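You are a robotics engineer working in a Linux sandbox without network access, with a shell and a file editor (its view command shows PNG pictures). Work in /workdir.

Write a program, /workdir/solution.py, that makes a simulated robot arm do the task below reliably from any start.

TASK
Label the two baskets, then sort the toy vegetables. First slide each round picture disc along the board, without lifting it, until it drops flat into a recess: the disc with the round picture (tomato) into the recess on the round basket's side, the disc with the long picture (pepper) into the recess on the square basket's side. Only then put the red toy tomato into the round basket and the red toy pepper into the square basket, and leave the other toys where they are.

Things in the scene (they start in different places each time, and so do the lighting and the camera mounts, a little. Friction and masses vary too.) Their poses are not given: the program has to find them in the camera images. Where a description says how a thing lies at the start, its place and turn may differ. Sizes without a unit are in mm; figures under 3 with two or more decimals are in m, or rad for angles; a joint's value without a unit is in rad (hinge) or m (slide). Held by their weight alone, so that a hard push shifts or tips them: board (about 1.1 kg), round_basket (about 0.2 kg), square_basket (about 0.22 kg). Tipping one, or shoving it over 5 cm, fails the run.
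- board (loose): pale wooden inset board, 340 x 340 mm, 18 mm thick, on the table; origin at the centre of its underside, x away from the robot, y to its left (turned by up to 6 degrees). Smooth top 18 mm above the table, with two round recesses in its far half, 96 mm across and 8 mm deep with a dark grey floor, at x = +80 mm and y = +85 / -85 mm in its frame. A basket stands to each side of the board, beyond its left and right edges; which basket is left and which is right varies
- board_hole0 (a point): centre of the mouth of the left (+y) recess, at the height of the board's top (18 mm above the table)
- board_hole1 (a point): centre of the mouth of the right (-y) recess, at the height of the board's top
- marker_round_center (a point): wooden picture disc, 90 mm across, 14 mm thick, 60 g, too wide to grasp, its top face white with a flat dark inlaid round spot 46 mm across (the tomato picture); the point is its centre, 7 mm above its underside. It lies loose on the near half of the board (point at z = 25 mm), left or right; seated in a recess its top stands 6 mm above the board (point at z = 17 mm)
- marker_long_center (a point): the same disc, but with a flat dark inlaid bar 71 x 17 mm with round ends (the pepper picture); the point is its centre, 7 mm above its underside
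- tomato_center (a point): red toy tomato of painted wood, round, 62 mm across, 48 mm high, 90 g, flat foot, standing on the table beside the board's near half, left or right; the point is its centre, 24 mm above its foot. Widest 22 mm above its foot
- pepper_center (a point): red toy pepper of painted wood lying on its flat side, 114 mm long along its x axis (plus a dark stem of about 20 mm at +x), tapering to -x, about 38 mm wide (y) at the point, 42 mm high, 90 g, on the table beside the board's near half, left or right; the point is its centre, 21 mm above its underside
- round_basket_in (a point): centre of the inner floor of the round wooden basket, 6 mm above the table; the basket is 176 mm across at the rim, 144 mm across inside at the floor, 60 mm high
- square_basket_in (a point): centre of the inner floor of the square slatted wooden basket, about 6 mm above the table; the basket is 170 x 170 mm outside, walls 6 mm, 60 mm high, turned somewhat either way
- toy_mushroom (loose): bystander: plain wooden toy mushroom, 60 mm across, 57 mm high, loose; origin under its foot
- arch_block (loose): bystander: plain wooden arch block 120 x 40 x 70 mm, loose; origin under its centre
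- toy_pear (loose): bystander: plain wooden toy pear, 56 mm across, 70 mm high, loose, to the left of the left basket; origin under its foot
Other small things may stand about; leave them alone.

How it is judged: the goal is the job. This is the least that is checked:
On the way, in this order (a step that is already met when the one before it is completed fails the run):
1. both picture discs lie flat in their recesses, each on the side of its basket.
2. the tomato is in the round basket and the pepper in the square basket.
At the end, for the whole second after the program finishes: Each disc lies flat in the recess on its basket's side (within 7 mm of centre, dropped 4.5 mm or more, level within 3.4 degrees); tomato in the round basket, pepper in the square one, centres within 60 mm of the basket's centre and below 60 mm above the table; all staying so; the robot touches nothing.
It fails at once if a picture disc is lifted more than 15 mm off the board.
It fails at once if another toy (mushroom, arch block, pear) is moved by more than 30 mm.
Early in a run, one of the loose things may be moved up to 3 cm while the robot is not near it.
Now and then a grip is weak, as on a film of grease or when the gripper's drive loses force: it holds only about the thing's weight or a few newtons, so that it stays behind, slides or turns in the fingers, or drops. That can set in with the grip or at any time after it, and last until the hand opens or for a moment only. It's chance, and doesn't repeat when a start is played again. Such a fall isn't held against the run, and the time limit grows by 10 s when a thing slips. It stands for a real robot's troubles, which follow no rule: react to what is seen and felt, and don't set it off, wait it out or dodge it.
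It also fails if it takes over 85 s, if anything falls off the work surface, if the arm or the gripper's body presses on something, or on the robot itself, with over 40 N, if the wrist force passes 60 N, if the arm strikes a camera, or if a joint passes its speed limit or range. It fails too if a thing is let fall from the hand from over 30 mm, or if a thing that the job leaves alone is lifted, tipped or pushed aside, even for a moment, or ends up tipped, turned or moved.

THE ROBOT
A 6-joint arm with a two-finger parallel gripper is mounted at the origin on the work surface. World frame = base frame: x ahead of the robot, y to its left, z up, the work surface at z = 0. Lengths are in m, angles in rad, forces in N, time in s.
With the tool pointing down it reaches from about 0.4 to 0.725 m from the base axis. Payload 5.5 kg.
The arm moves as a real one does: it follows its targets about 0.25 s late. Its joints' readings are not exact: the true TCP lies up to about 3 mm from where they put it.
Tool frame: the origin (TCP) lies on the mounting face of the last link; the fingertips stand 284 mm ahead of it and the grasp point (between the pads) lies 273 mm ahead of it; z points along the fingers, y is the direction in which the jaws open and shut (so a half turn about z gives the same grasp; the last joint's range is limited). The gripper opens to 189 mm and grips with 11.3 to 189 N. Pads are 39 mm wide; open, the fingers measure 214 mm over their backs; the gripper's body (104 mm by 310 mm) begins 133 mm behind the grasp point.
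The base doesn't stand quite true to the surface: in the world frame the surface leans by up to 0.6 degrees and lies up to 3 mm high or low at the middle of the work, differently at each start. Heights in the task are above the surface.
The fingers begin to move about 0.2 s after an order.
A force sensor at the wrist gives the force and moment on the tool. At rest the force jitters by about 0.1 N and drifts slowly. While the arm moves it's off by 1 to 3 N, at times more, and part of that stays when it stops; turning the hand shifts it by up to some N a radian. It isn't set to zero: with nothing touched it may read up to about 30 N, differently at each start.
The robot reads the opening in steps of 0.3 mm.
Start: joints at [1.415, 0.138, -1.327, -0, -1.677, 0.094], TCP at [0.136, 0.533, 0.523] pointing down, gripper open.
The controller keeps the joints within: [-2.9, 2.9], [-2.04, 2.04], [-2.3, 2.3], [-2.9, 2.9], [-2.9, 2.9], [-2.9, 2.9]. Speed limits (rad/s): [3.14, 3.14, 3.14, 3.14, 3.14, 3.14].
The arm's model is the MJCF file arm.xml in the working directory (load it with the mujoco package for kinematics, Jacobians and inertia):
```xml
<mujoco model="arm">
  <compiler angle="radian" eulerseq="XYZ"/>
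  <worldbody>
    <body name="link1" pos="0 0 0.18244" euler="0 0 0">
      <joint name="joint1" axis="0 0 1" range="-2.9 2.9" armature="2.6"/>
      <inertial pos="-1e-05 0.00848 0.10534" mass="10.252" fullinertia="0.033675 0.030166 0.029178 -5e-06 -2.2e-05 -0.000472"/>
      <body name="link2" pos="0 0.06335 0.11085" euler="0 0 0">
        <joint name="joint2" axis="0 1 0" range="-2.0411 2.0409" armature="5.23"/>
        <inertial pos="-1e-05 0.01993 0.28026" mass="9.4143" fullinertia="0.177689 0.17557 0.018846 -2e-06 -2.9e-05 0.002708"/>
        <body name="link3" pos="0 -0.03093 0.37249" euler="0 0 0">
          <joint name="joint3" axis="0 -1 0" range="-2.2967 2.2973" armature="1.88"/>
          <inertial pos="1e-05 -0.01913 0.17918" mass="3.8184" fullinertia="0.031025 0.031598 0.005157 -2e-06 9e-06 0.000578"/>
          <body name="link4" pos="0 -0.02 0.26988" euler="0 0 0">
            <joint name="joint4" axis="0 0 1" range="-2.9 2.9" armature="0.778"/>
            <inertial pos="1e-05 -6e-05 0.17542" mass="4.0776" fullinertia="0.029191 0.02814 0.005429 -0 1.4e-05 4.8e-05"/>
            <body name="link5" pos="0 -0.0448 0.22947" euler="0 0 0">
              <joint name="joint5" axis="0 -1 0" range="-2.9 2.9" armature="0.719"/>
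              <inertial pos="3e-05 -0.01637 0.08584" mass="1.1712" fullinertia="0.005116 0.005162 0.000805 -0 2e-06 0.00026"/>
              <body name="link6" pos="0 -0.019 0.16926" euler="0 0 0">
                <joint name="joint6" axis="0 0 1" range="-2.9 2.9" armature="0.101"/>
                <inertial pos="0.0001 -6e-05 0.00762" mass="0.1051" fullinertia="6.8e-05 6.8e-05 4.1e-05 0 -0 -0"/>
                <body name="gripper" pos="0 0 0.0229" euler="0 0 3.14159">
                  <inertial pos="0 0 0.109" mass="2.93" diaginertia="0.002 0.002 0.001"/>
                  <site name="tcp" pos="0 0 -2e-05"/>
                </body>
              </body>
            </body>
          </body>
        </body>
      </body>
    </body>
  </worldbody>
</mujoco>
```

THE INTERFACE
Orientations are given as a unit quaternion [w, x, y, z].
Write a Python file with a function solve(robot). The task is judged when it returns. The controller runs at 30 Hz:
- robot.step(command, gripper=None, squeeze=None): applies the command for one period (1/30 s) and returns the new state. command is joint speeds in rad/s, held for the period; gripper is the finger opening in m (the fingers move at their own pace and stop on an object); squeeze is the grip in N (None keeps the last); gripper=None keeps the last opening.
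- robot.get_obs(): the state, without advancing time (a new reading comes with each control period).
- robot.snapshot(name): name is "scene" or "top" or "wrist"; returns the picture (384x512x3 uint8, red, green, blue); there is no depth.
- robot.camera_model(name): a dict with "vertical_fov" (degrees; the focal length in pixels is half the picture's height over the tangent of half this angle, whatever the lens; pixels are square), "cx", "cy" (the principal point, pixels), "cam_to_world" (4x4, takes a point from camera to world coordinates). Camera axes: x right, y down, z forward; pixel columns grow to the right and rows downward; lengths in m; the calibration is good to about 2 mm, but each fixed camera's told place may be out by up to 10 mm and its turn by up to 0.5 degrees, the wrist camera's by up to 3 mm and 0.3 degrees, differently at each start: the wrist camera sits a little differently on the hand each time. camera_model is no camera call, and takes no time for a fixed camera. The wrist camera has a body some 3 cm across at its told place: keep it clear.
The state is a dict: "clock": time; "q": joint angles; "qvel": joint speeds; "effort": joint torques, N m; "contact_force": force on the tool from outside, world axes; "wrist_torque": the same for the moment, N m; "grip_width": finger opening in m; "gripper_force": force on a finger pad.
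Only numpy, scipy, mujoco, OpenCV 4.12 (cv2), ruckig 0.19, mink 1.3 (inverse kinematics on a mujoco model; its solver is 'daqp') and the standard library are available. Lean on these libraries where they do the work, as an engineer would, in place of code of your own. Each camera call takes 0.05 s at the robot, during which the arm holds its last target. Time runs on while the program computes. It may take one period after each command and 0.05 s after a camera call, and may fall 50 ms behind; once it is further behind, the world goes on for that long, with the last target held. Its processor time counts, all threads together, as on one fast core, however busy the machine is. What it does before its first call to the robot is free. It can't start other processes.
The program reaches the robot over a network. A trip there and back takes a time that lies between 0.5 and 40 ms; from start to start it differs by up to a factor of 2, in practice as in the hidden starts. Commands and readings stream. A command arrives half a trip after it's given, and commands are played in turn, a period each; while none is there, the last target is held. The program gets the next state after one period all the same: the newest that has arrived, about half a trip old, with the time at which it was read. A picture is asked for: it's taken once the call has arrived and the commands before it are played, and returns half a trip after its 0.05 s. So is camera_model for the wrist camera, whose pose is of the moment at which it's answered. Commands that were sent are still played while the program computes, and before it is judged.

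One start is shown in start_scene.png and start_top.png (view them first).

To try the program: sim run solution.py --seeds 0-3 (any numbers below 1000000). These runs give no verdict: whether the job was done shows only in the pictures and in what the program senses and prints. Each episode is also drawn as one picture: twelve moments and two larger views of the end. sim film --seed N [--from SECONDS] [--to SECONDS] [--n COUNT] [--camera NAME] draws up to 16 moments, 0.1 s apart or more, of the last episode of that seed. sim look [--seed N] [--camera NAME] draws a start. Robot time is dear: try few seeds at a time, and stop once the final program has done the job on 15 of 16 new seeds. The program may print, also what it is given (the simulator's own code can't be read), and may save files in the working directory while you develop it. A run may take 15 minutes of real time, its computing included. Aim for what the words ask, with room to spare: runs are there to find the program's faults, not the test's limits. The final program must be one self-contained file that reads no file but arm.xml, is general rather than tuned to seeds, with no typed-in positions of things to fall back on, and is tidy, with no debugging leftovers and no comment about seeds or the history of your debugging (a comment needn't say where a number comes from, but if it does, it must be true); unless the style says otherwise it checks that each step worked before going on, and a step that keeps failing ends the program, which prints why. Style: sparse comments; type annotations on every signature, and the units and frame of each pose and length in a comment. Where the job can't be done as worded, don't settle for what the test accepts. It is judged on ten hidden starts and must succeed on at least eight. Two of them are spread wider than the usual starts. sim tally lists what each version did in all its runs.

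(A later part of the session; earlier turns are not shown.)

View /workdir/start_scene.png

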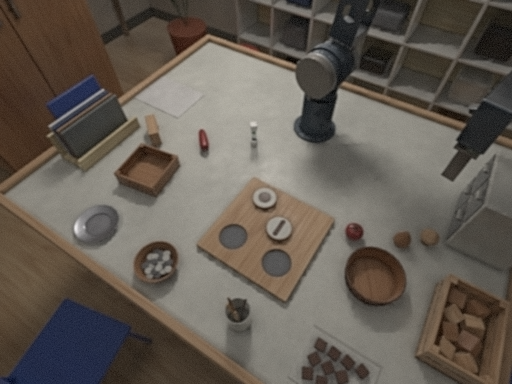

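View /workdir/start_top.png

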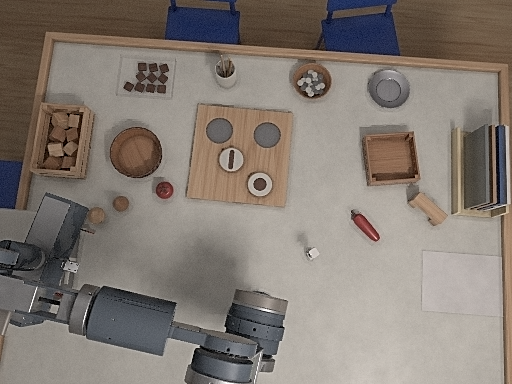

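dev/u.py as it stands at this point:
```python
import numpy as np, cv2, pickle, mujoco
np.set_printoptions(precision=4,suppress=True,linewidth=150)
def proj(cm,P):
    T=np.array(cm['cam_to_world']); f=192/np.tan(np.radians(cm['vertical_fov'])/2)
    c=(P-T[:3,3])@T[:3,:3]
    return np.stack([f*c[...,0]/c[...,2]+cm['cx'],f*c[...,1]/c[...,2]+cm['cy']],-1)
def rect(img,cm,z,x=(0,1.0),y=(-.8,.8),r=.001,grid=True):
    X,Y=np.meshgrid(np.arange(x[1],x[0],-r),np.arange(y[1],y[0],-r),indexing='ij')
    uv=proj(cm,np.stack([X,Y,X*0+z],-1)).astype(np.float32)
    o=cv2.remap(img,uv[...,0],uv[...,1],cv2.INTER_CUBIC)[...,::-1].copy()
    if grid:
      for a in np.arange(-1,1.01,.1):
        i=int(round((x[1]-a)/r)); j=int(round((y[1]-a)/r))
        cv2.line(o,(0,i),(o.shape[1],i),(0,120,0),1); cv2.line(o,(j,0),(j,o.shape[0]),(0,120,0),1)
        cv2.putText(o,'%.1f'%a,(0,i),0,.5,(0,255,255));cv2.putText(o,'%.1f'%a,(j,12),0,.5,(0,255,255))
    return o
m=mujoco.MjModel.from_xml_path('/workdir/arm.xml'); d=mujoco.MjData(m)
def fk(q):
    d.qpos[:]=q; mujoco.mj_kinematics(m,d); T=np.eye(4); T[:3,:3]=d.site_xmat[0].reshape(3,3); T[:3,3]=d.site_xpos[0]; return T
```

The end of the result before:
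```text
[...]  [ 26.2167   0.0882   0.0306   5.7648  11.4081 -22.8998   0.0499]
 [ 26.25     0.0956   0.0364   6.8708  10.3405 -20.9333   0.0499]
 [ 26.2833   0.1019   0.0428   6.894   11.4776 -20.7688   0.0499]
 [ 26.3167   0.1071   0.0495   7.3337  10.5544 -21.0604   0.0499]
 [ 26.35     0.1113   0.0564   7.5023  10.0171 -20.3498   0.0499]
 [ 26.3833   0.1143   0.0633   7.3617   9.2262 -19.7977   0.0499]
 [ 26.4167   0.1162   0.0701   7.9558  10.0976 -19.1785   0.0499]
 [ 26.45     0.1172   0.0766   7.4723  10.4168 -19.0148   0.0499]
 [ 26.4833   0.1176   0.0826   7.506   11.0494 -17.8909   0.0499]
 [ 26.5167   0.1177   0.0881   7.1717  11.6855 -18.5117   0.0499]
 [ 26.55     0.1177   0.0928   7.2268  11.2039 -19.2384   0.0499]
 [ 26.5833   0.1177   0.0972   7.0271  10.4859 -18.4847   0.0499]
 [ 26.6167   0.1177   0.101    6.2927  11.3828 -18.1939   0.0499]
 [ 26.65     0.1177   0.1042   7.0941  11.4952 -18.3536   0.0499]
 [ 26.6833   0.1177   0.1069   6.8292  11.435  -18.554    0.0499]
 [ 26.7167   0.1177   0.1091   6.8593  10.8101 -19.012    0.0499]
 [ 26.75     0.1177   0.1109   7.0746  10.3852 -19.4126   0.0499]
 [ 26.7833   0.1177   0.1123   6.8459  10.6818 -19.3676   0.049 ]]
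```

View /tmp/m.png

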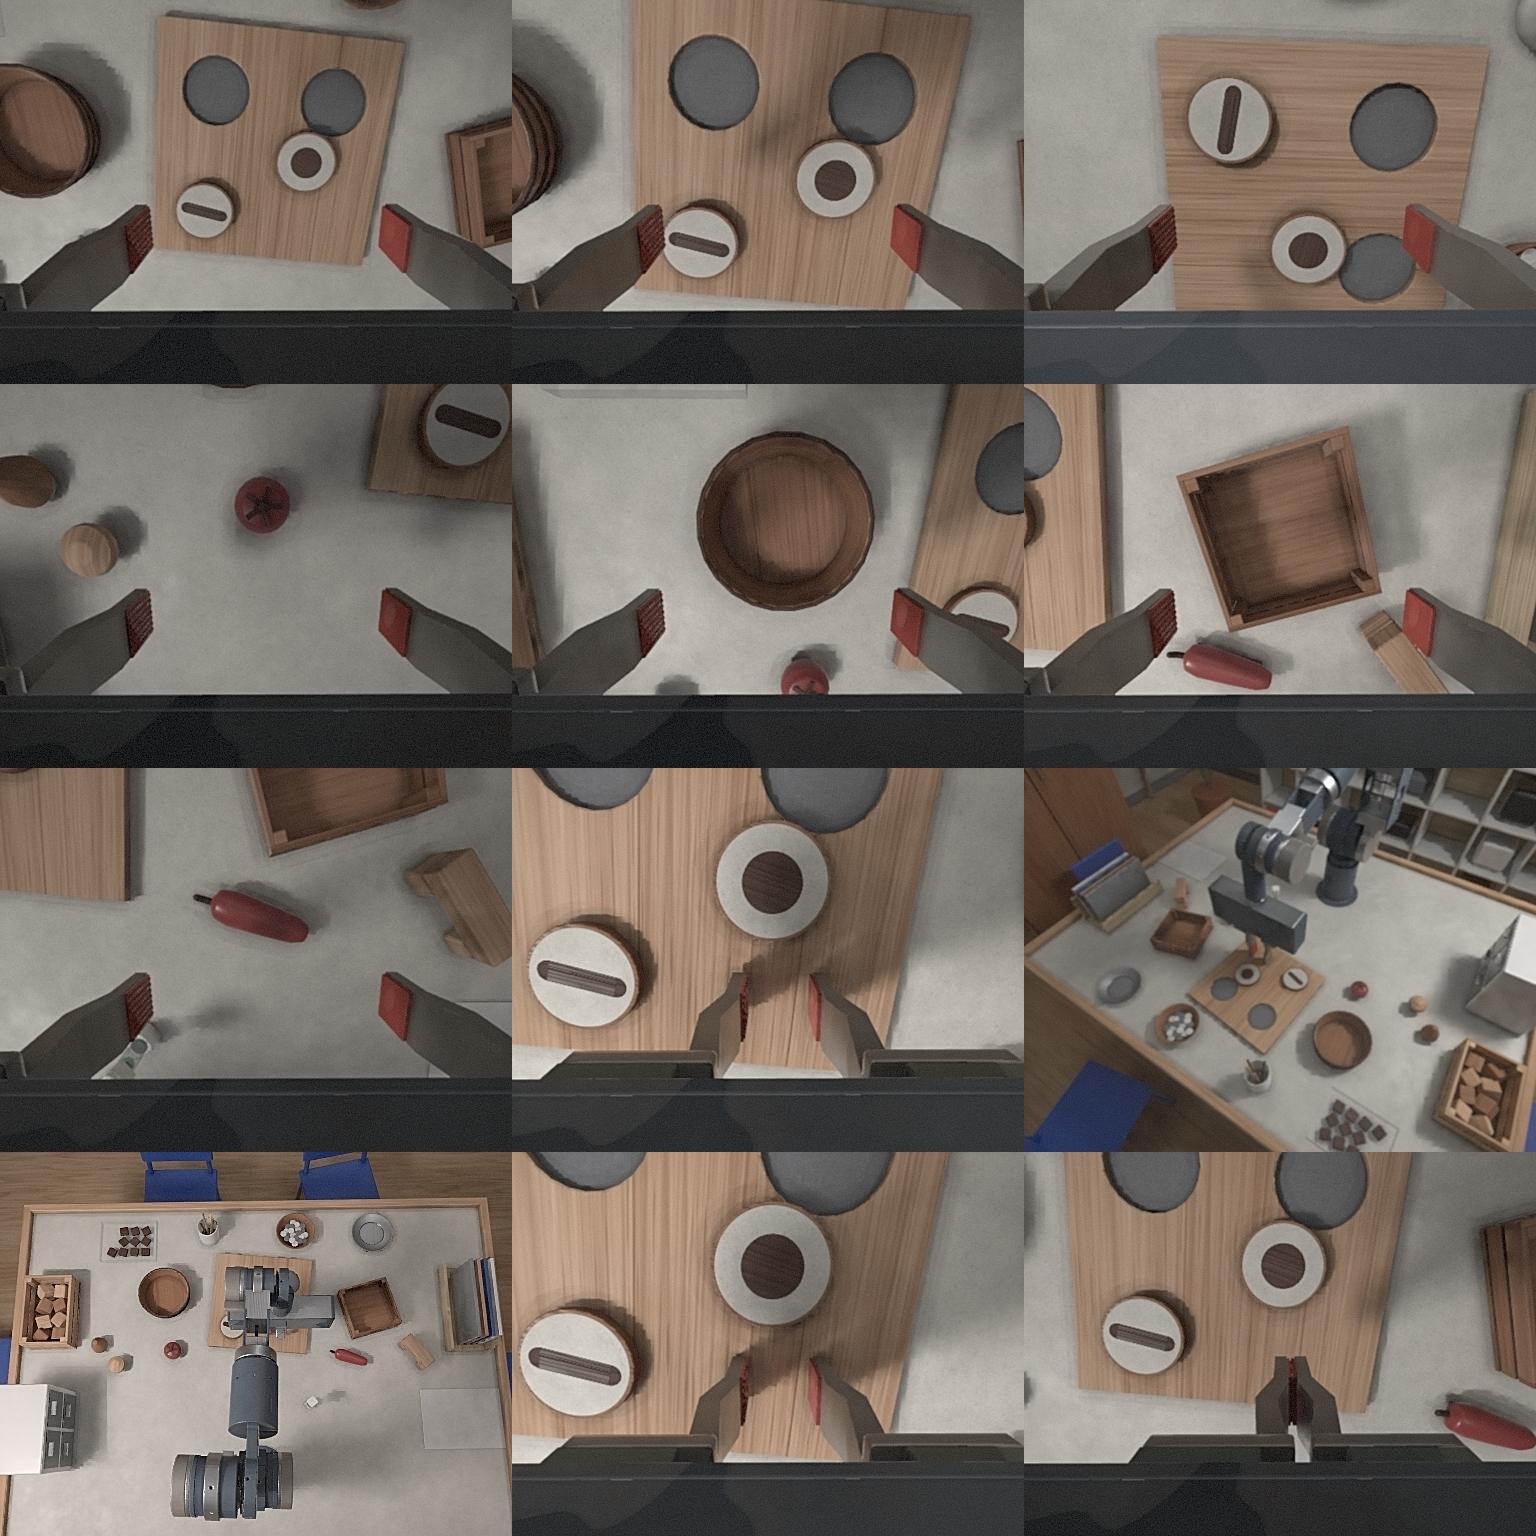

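```bash
cd /workdir/dev; python -c "
from u import *
S,L=pickle.load(open('p1.pkl','rb'))
z=lambda im,x0,y0,w,h,k:cv2.resize(im[y0:y0+h,x0:x0+w,::-1],None,fx=k,fy=k,interpolation=cv2.INTER_CUBIC)
cv2.imwrite('/tmp/a.png',np.vstack([np.hstack([z(S[13][1],190,170,180,150,4),z(S[12][1],180,170,180,150,4)]),np.hstack([z(S[10][1],170,90,120,100,6),z(S[1][1],0,180,180,150,4)])]))
R=[rect(S[i][1],S[i][2],.0194,x=(.38,.8),y=(-.25,.22),r=.001) for i in (1,2,3,4,9,13)]
cv2.imwrite('/tmp/b.png',np.vstack([np.hstack(R[:3]),np.hstack(R[3:])]))
"
```

View /tmp/a.png

View /tmp/b.png

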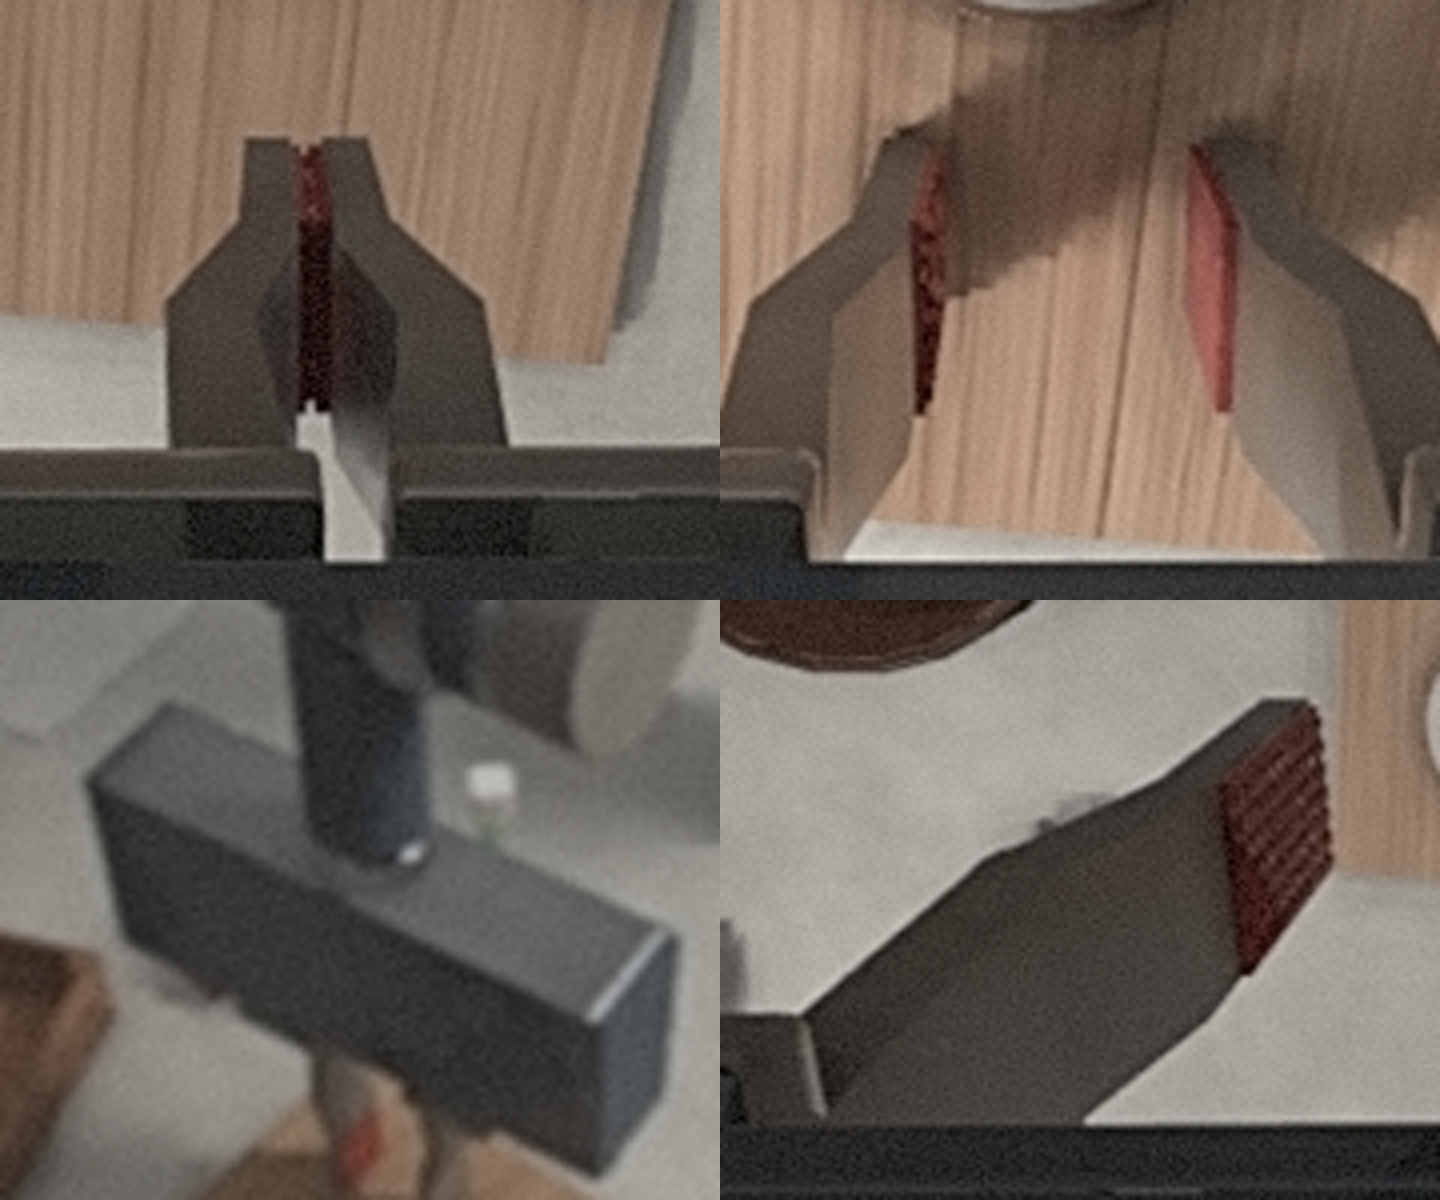

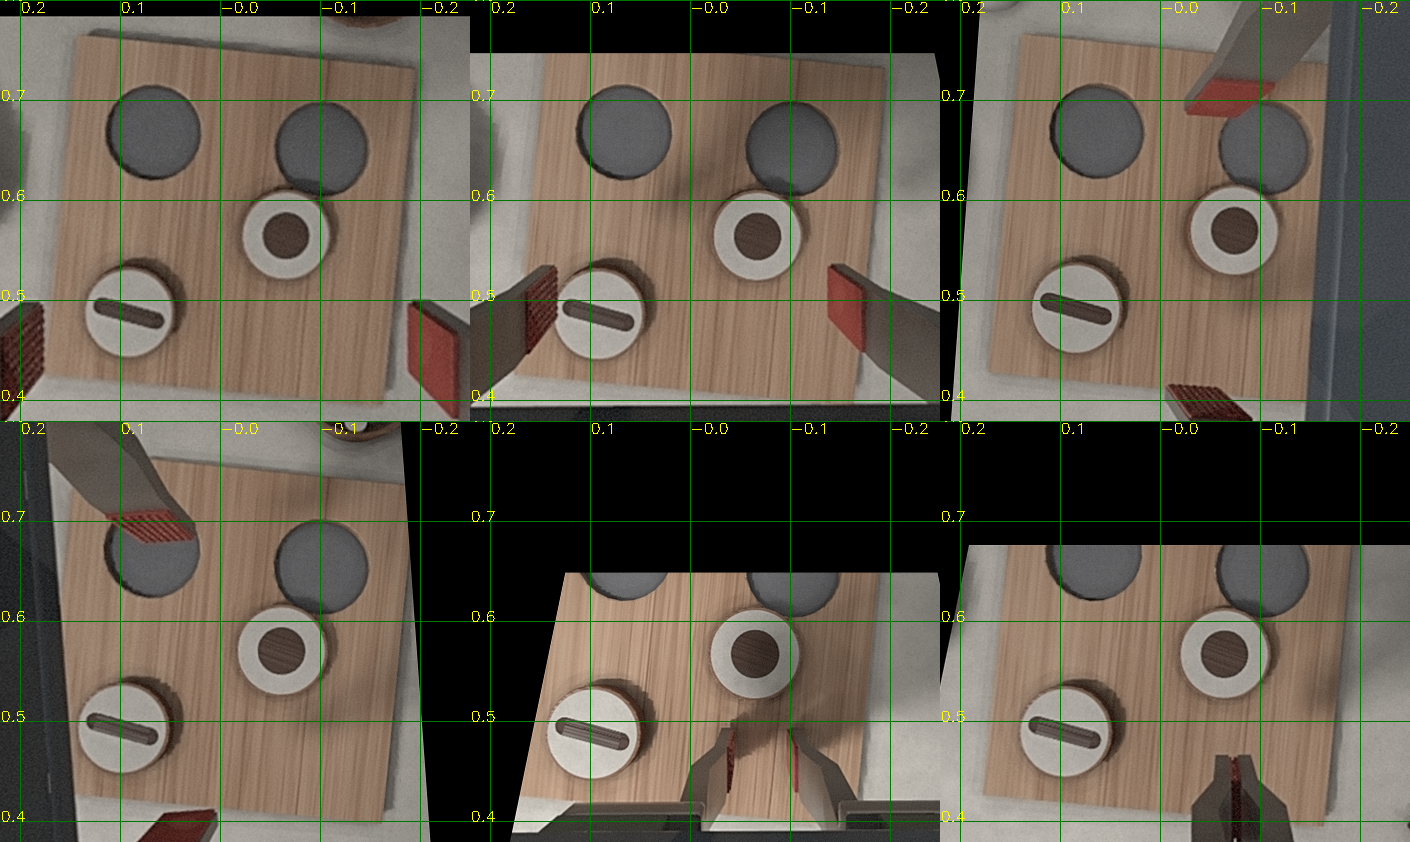

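```bash
cd /workdir; mkdir -p dev/tops; for s in $(seq 0 47); do f=$(sim look --seed $s --camera top | awk '{print $2}'); mv $f dev/tops/$s.png; done; cd dev; python -c "
from u import *
ims=[cv2.resize(cv2.imread(f'tops/{s}.png')[60:280,60:470],None,fx=.95,fy=.95) for s in range(8,40)]
cv2.imwrite('/tmp/a.png',np.vstack([np.hstack(ims[i:i+4]) for i in range(0,32,4)]))
S,L=pickle.load(open('p1.pkl','rb'))
k=np.argmax(L[:,12]<.188);print(L[k-8:k+40:2][:,[0,12]].T)
for s in range(0,48,2):
  im=cv2.imread(f'tops/{s}.png')[80:280,80:440].reshape(-1,3).astype(float); m=np.median(im,0);print(s,m,np.log(m[2]/m[1]).round(3),np.log(m[1]/m[0]).round(3))
"
```

View /tmp/a.png

```text
[[19.8417 19.9917 20.0583 20.125  20.1917 20.2583 20.325  20.3917 20.4583 20.525  20.5917 20.6583 20.725  20.7917 20.8583 20.925  20.9917 21.0583
  21.125  21.1917 21.2583 21.325  21.3917 21.4583]
 [ 0.1886  0.1886  0.1886  0.1886  0.1873  0.1743  0.1561  0.1364  0.1167  0.0967  0.0766  0.0582  0.0522  0.0506  0.0502  0.0499  0.0499  0.0499
   0.0499  0.0499  0.0499  0.0499  0.0499  0.0499]]
0 [135. 142. 153.] 0.075 0.051
2 [125. 127. 135.] 0.061 0.016
4 [134. 137. 150.] 0.091 0.022
6 [123. 126. 133.] 0.054 0.024
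8 [121. 129. 137.] 0.06 0.064
10 [117. 122. 131.] 0.071 0.042
12 [137. 143. 148.] 0.034 0.043
14 [128. 130. 136.] 0.045 0.016
16 [138. 143. 150.] 0.048 0.036
18 [133. 141. 149.] 0.055 0.058
20 [127. 133. 140.] 0.051 0.046
22 [144. 149. 157.] 0.052 0.034
24 [130. 135. 145.] 0.071 0.038
26 [139. 141. 148.] 0.048 0.014
28 [131. 139. 146.] 0.049 0.059
30 [136. 139. 147.] 0.056 0.022
32 [141. 145. 152.] 0.047 0.028
34 [128. 133. 141.] 0.058 0.038
36 [128. 128. 135.] 0.053 0.0
38 [142. 148. 158.] 0.065 0.041
40 [128. 134. 142.] 0.058 0.046
42 [126. 134. 143.] 0.065 0.062
44 [134. 140. 146.] 0.042 0.044
46 [127. 136. 141.] 0.036 0.068
```

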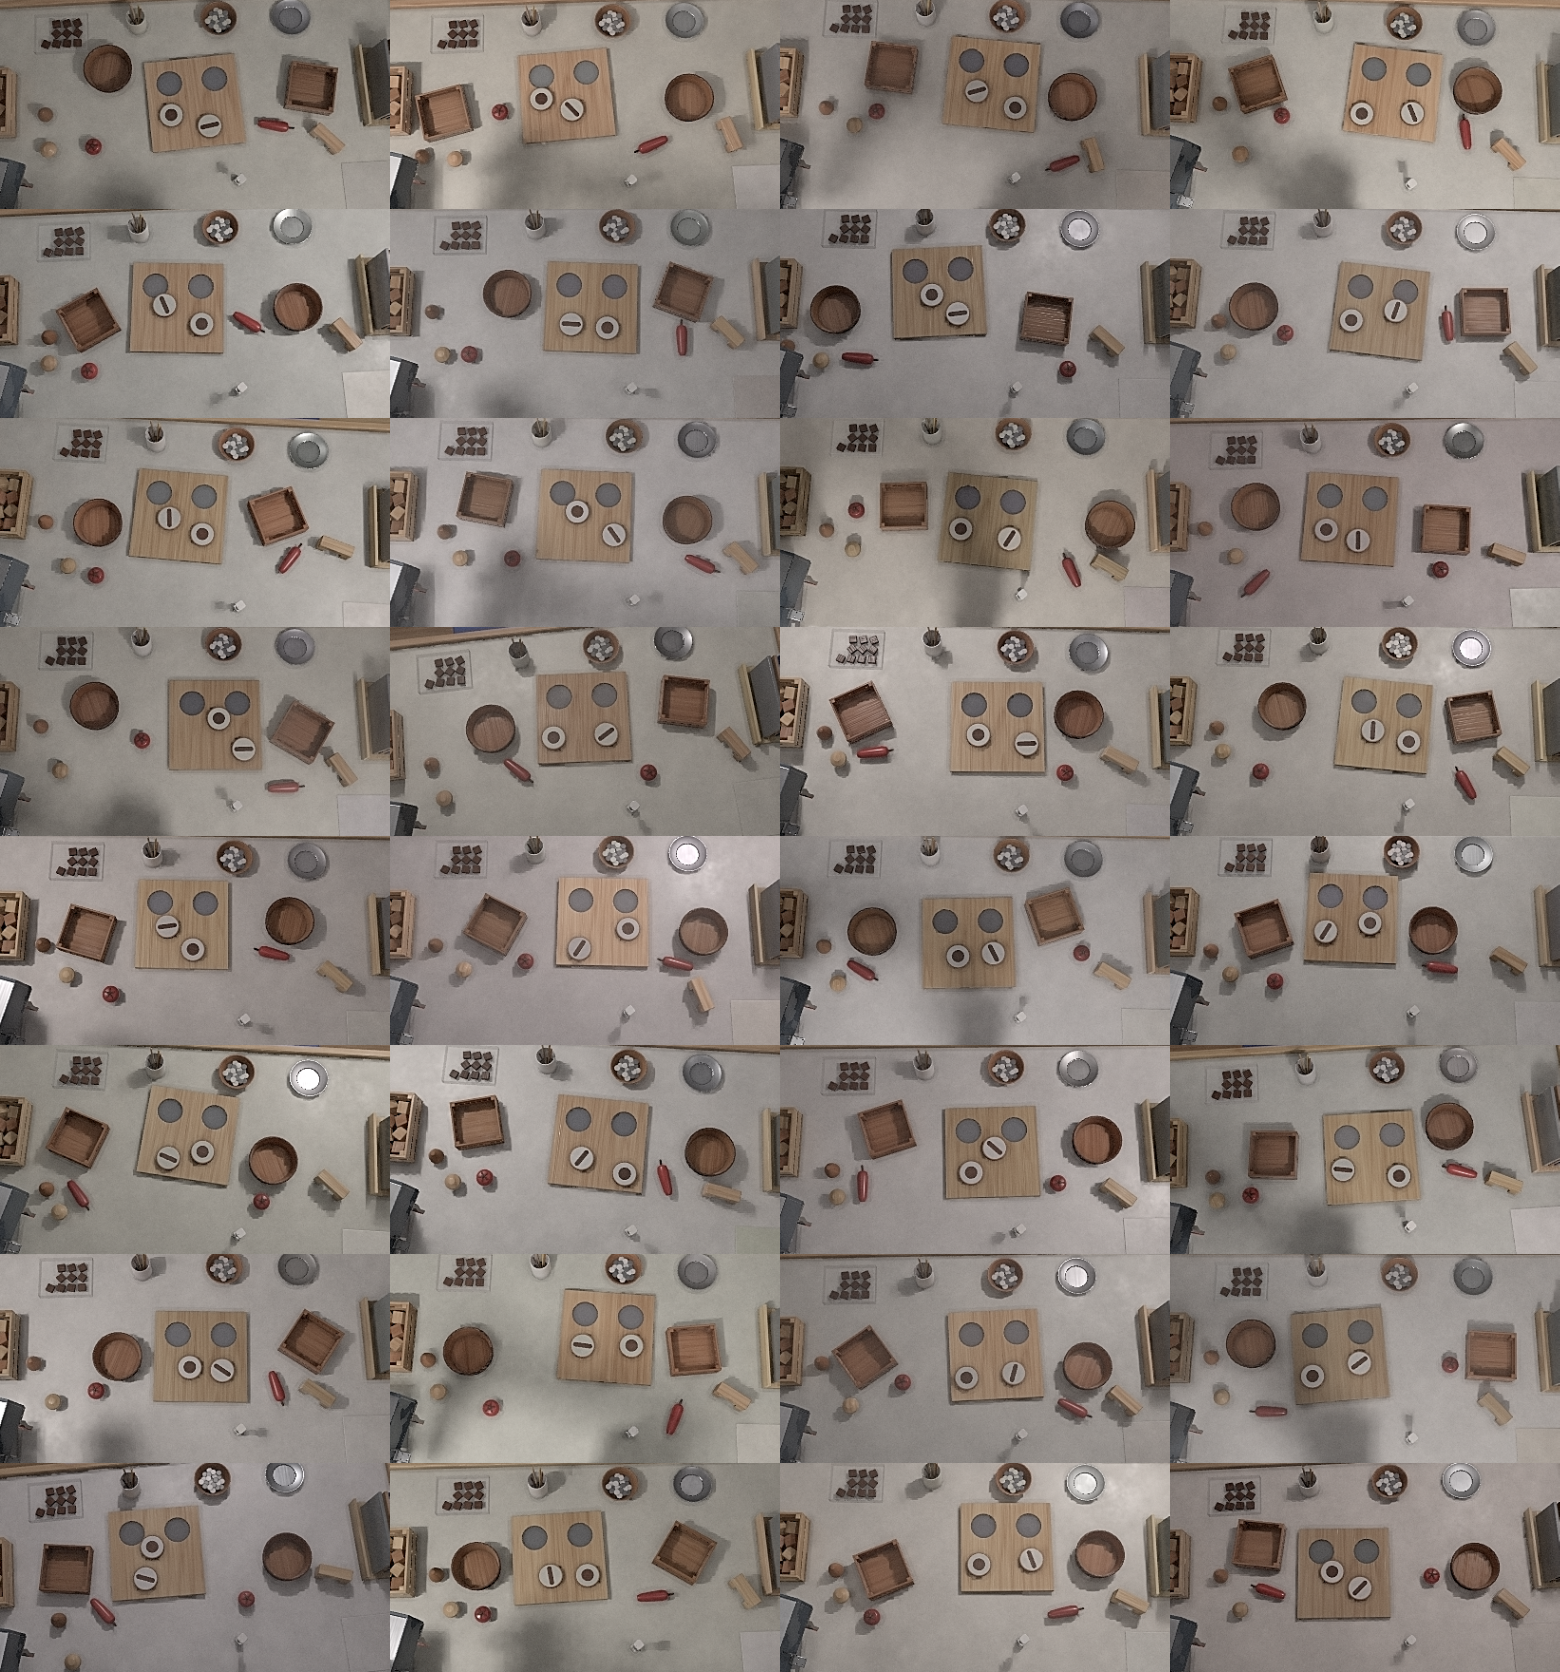

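```bash
cd /workdir/dev; python -c "
from u import *
S,L=pickle.load(open('p1.pkl','rb'))
n,im,cm,o,p=S[13]
X=np.linalg.inv(fk(o['q']))@cm['cam_to_world'];f=192/np.tan(np.radians(cm['vertical_fov'])/2)
for u,v in [(245,140),(370,140),(240,218),(390,218),(168,298),(483,298),(168,445),(508,445),(320,452)]:
    u=(u+.5)/4-.5+190;v=(v+.5)/4-.5+170;r=X[:3,:3]@[(u-cm['cx'])/f,(v-cm['cy'])/f,1]
    for x in (.0195,.022):
      P=X[:3,3]+r*(x-X[0,3])/r[0];print(P[1].round(4),(.284-P[2]).round(4),end=' | ')
    print()
# straightness of the board's edges
from scipy.ndimage import map_coordinates as mc
for k,a,b in [(1,(160,20),(153,200)),(1,(403,48),(364,255)),(1,(170,16),(395,42)),(3,(140,36),(455,46)),(2,(456,25),(412,200))]:
    g=S[k][1].astype(float);w=np.log(g[...,0]+5)-np.log(g[...,2]+5);a=np.array(a,float);b=np.array(b,float);t=np.linspace(0,1,80);d=(b-a)/np.linalg.norm(b-a);nn=np.array([-d[1],d[0]]);s=np.linspace(-7,7,57)
    P=a+t[:,None,None]*(b-a)+s[None,:,None]*nn;pr=mc(w,[P[...,1],P[...,0]],order=1);pr=(pr-pr[:,:6].mean())/(pr[:,-6:].mean()-pr[:,:6].mean());e=pr.sum(1)*.25
    print(k,'sag px',np.polyfit(t,e,2)[0]/4,np.linalg.norm(b-a))
ims=[]
for s,(x,y) in {15:(340,180),27:(335,195),3:(195,160),18:(160,185),24:(345,178),11:(180,170),20:(360,225),34:(375,215)}.items():
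    ims.append(cv2.resize(cv2.imread(f'tops/{s}.png')[y-45:y+45,x-45:x+45],None,fx=4,fy=4,interpolation=cv2.INTER_CUBIC))
cv2.imwrite('/tmp/a.png',np.vstack([np.hstack(ims[:4]),np.hstack(ims[4:])]))
"
```

View /tmp/a.png

```text
-0.0123 0.0129 | -0.0122 0.0211 | 
0.012 0.0128 | 0.0113 0.021 | 
-0.0123 0.0559 | -0.0121 0.0625 | 
0.0119 0.0558 | 0.0112 0.0625 | 
-0.0214 0.0869 | -0.0209 0.0925 | 
0.0218 0.0868 | 0.0208 0.0924 | 
-0.0183 0.1249 | -0.0179 0.1292 | 
0.0182 0.1248 | 0.0173 0.1291 | 
-0.002 0.1263 | -0.0022 0.1305 | 
1 sag px 0.14259930420683803 180.13605968822566
1 sag px -0.24839164498588306 210.6418761785035
1 sag px -1.1312297885087157 226.497240601293
3 sag px -0.13485759869501263 315.15869018638847
2 sag px 0.01759128598482712 180.44666802132977
```

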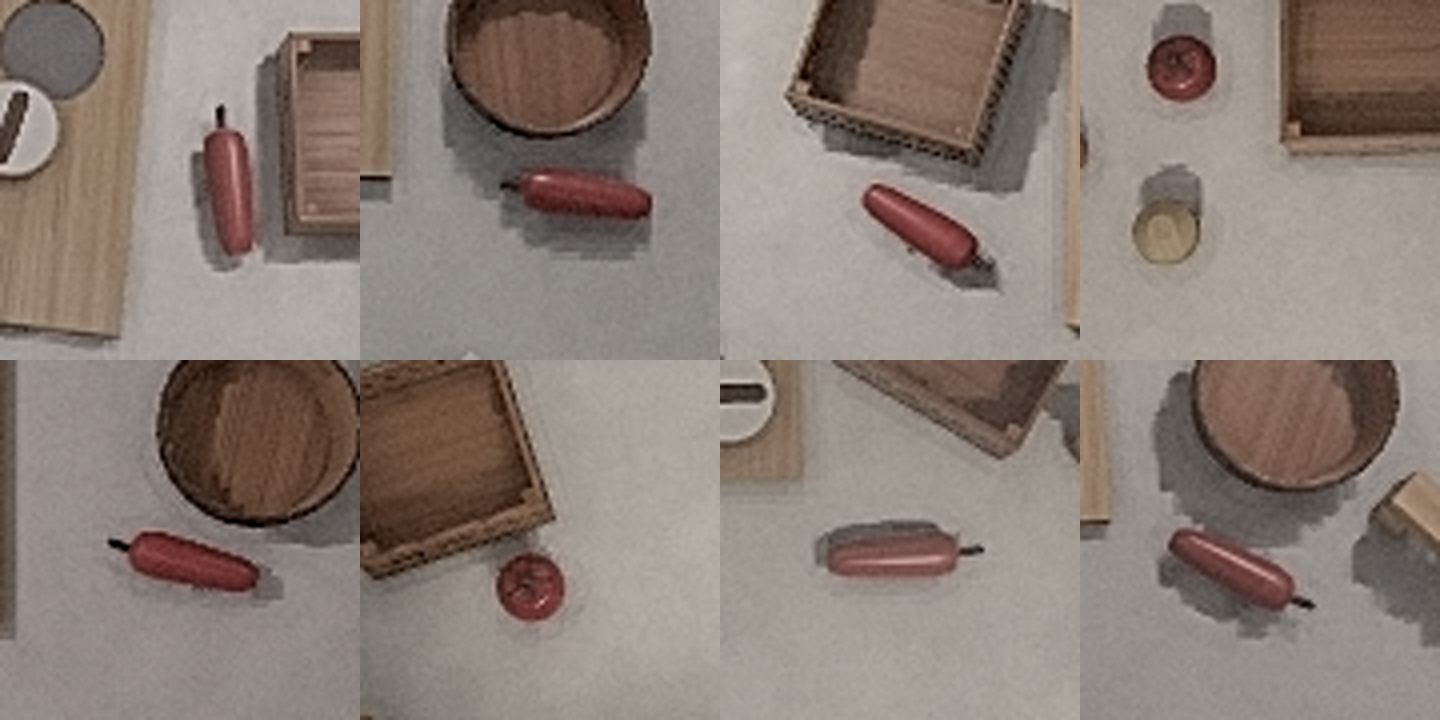

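```bash
cd /workdir/dev; python -c "
from u import *
D=pickle.load(open('p0.pkl','rb'));S,L=pickle.load(open('p1.pkl','rb'))
rows=[]
for z in (.10,.14,.18,.22):
  r=[]
  for x,y in (((.72,.98),(.04,.3)),((.35,.75),(-.9,-.55)),((-.05,.35),(.5,.85))):
    s=(x[1]-x[0])/300
    a=rect(S[11][1],S[11][2],z,x,y,s);b=rect(S[10][1],S[10][2],z,x,y,s)
    r+=[cv2.resize(a,(270,300)),cv2.resize(b,(270,300))]
  rows.append(np.hstack(r))
cv2.imwrite('/tmp/a.png',np.vstack(rows))
"
```

View /tmp/a.png

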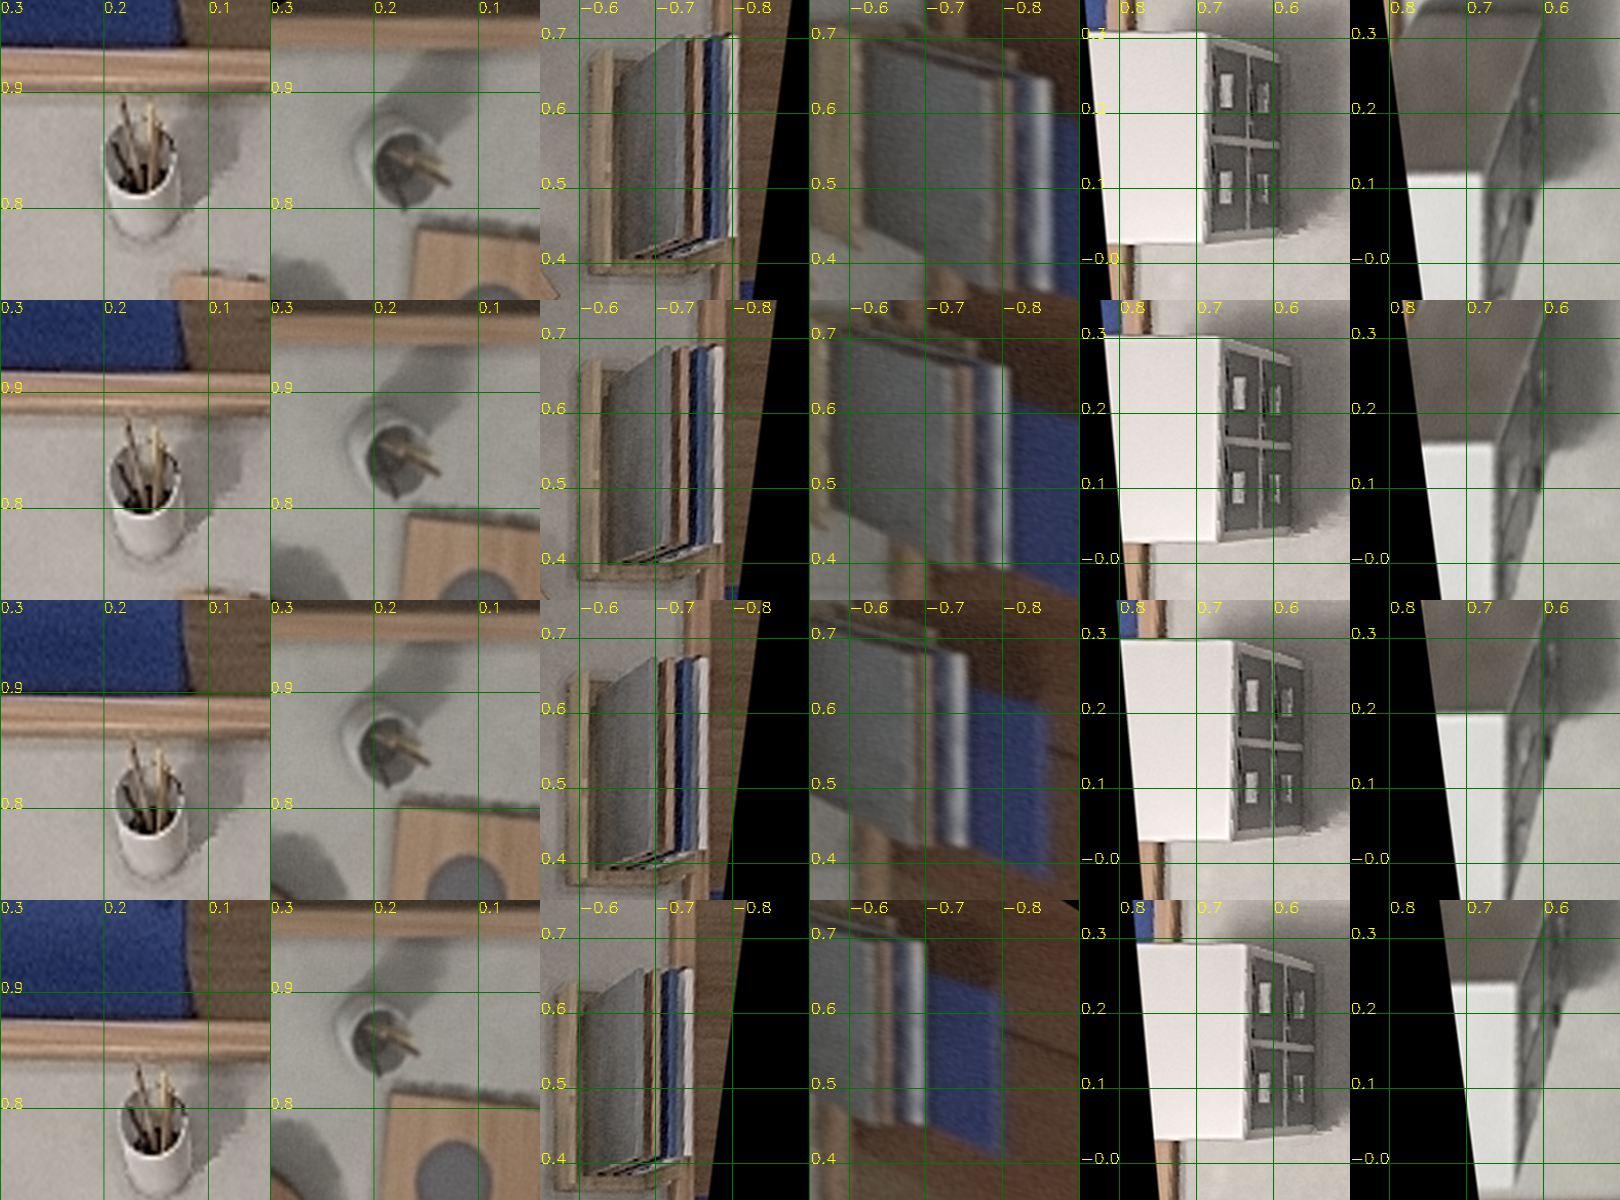

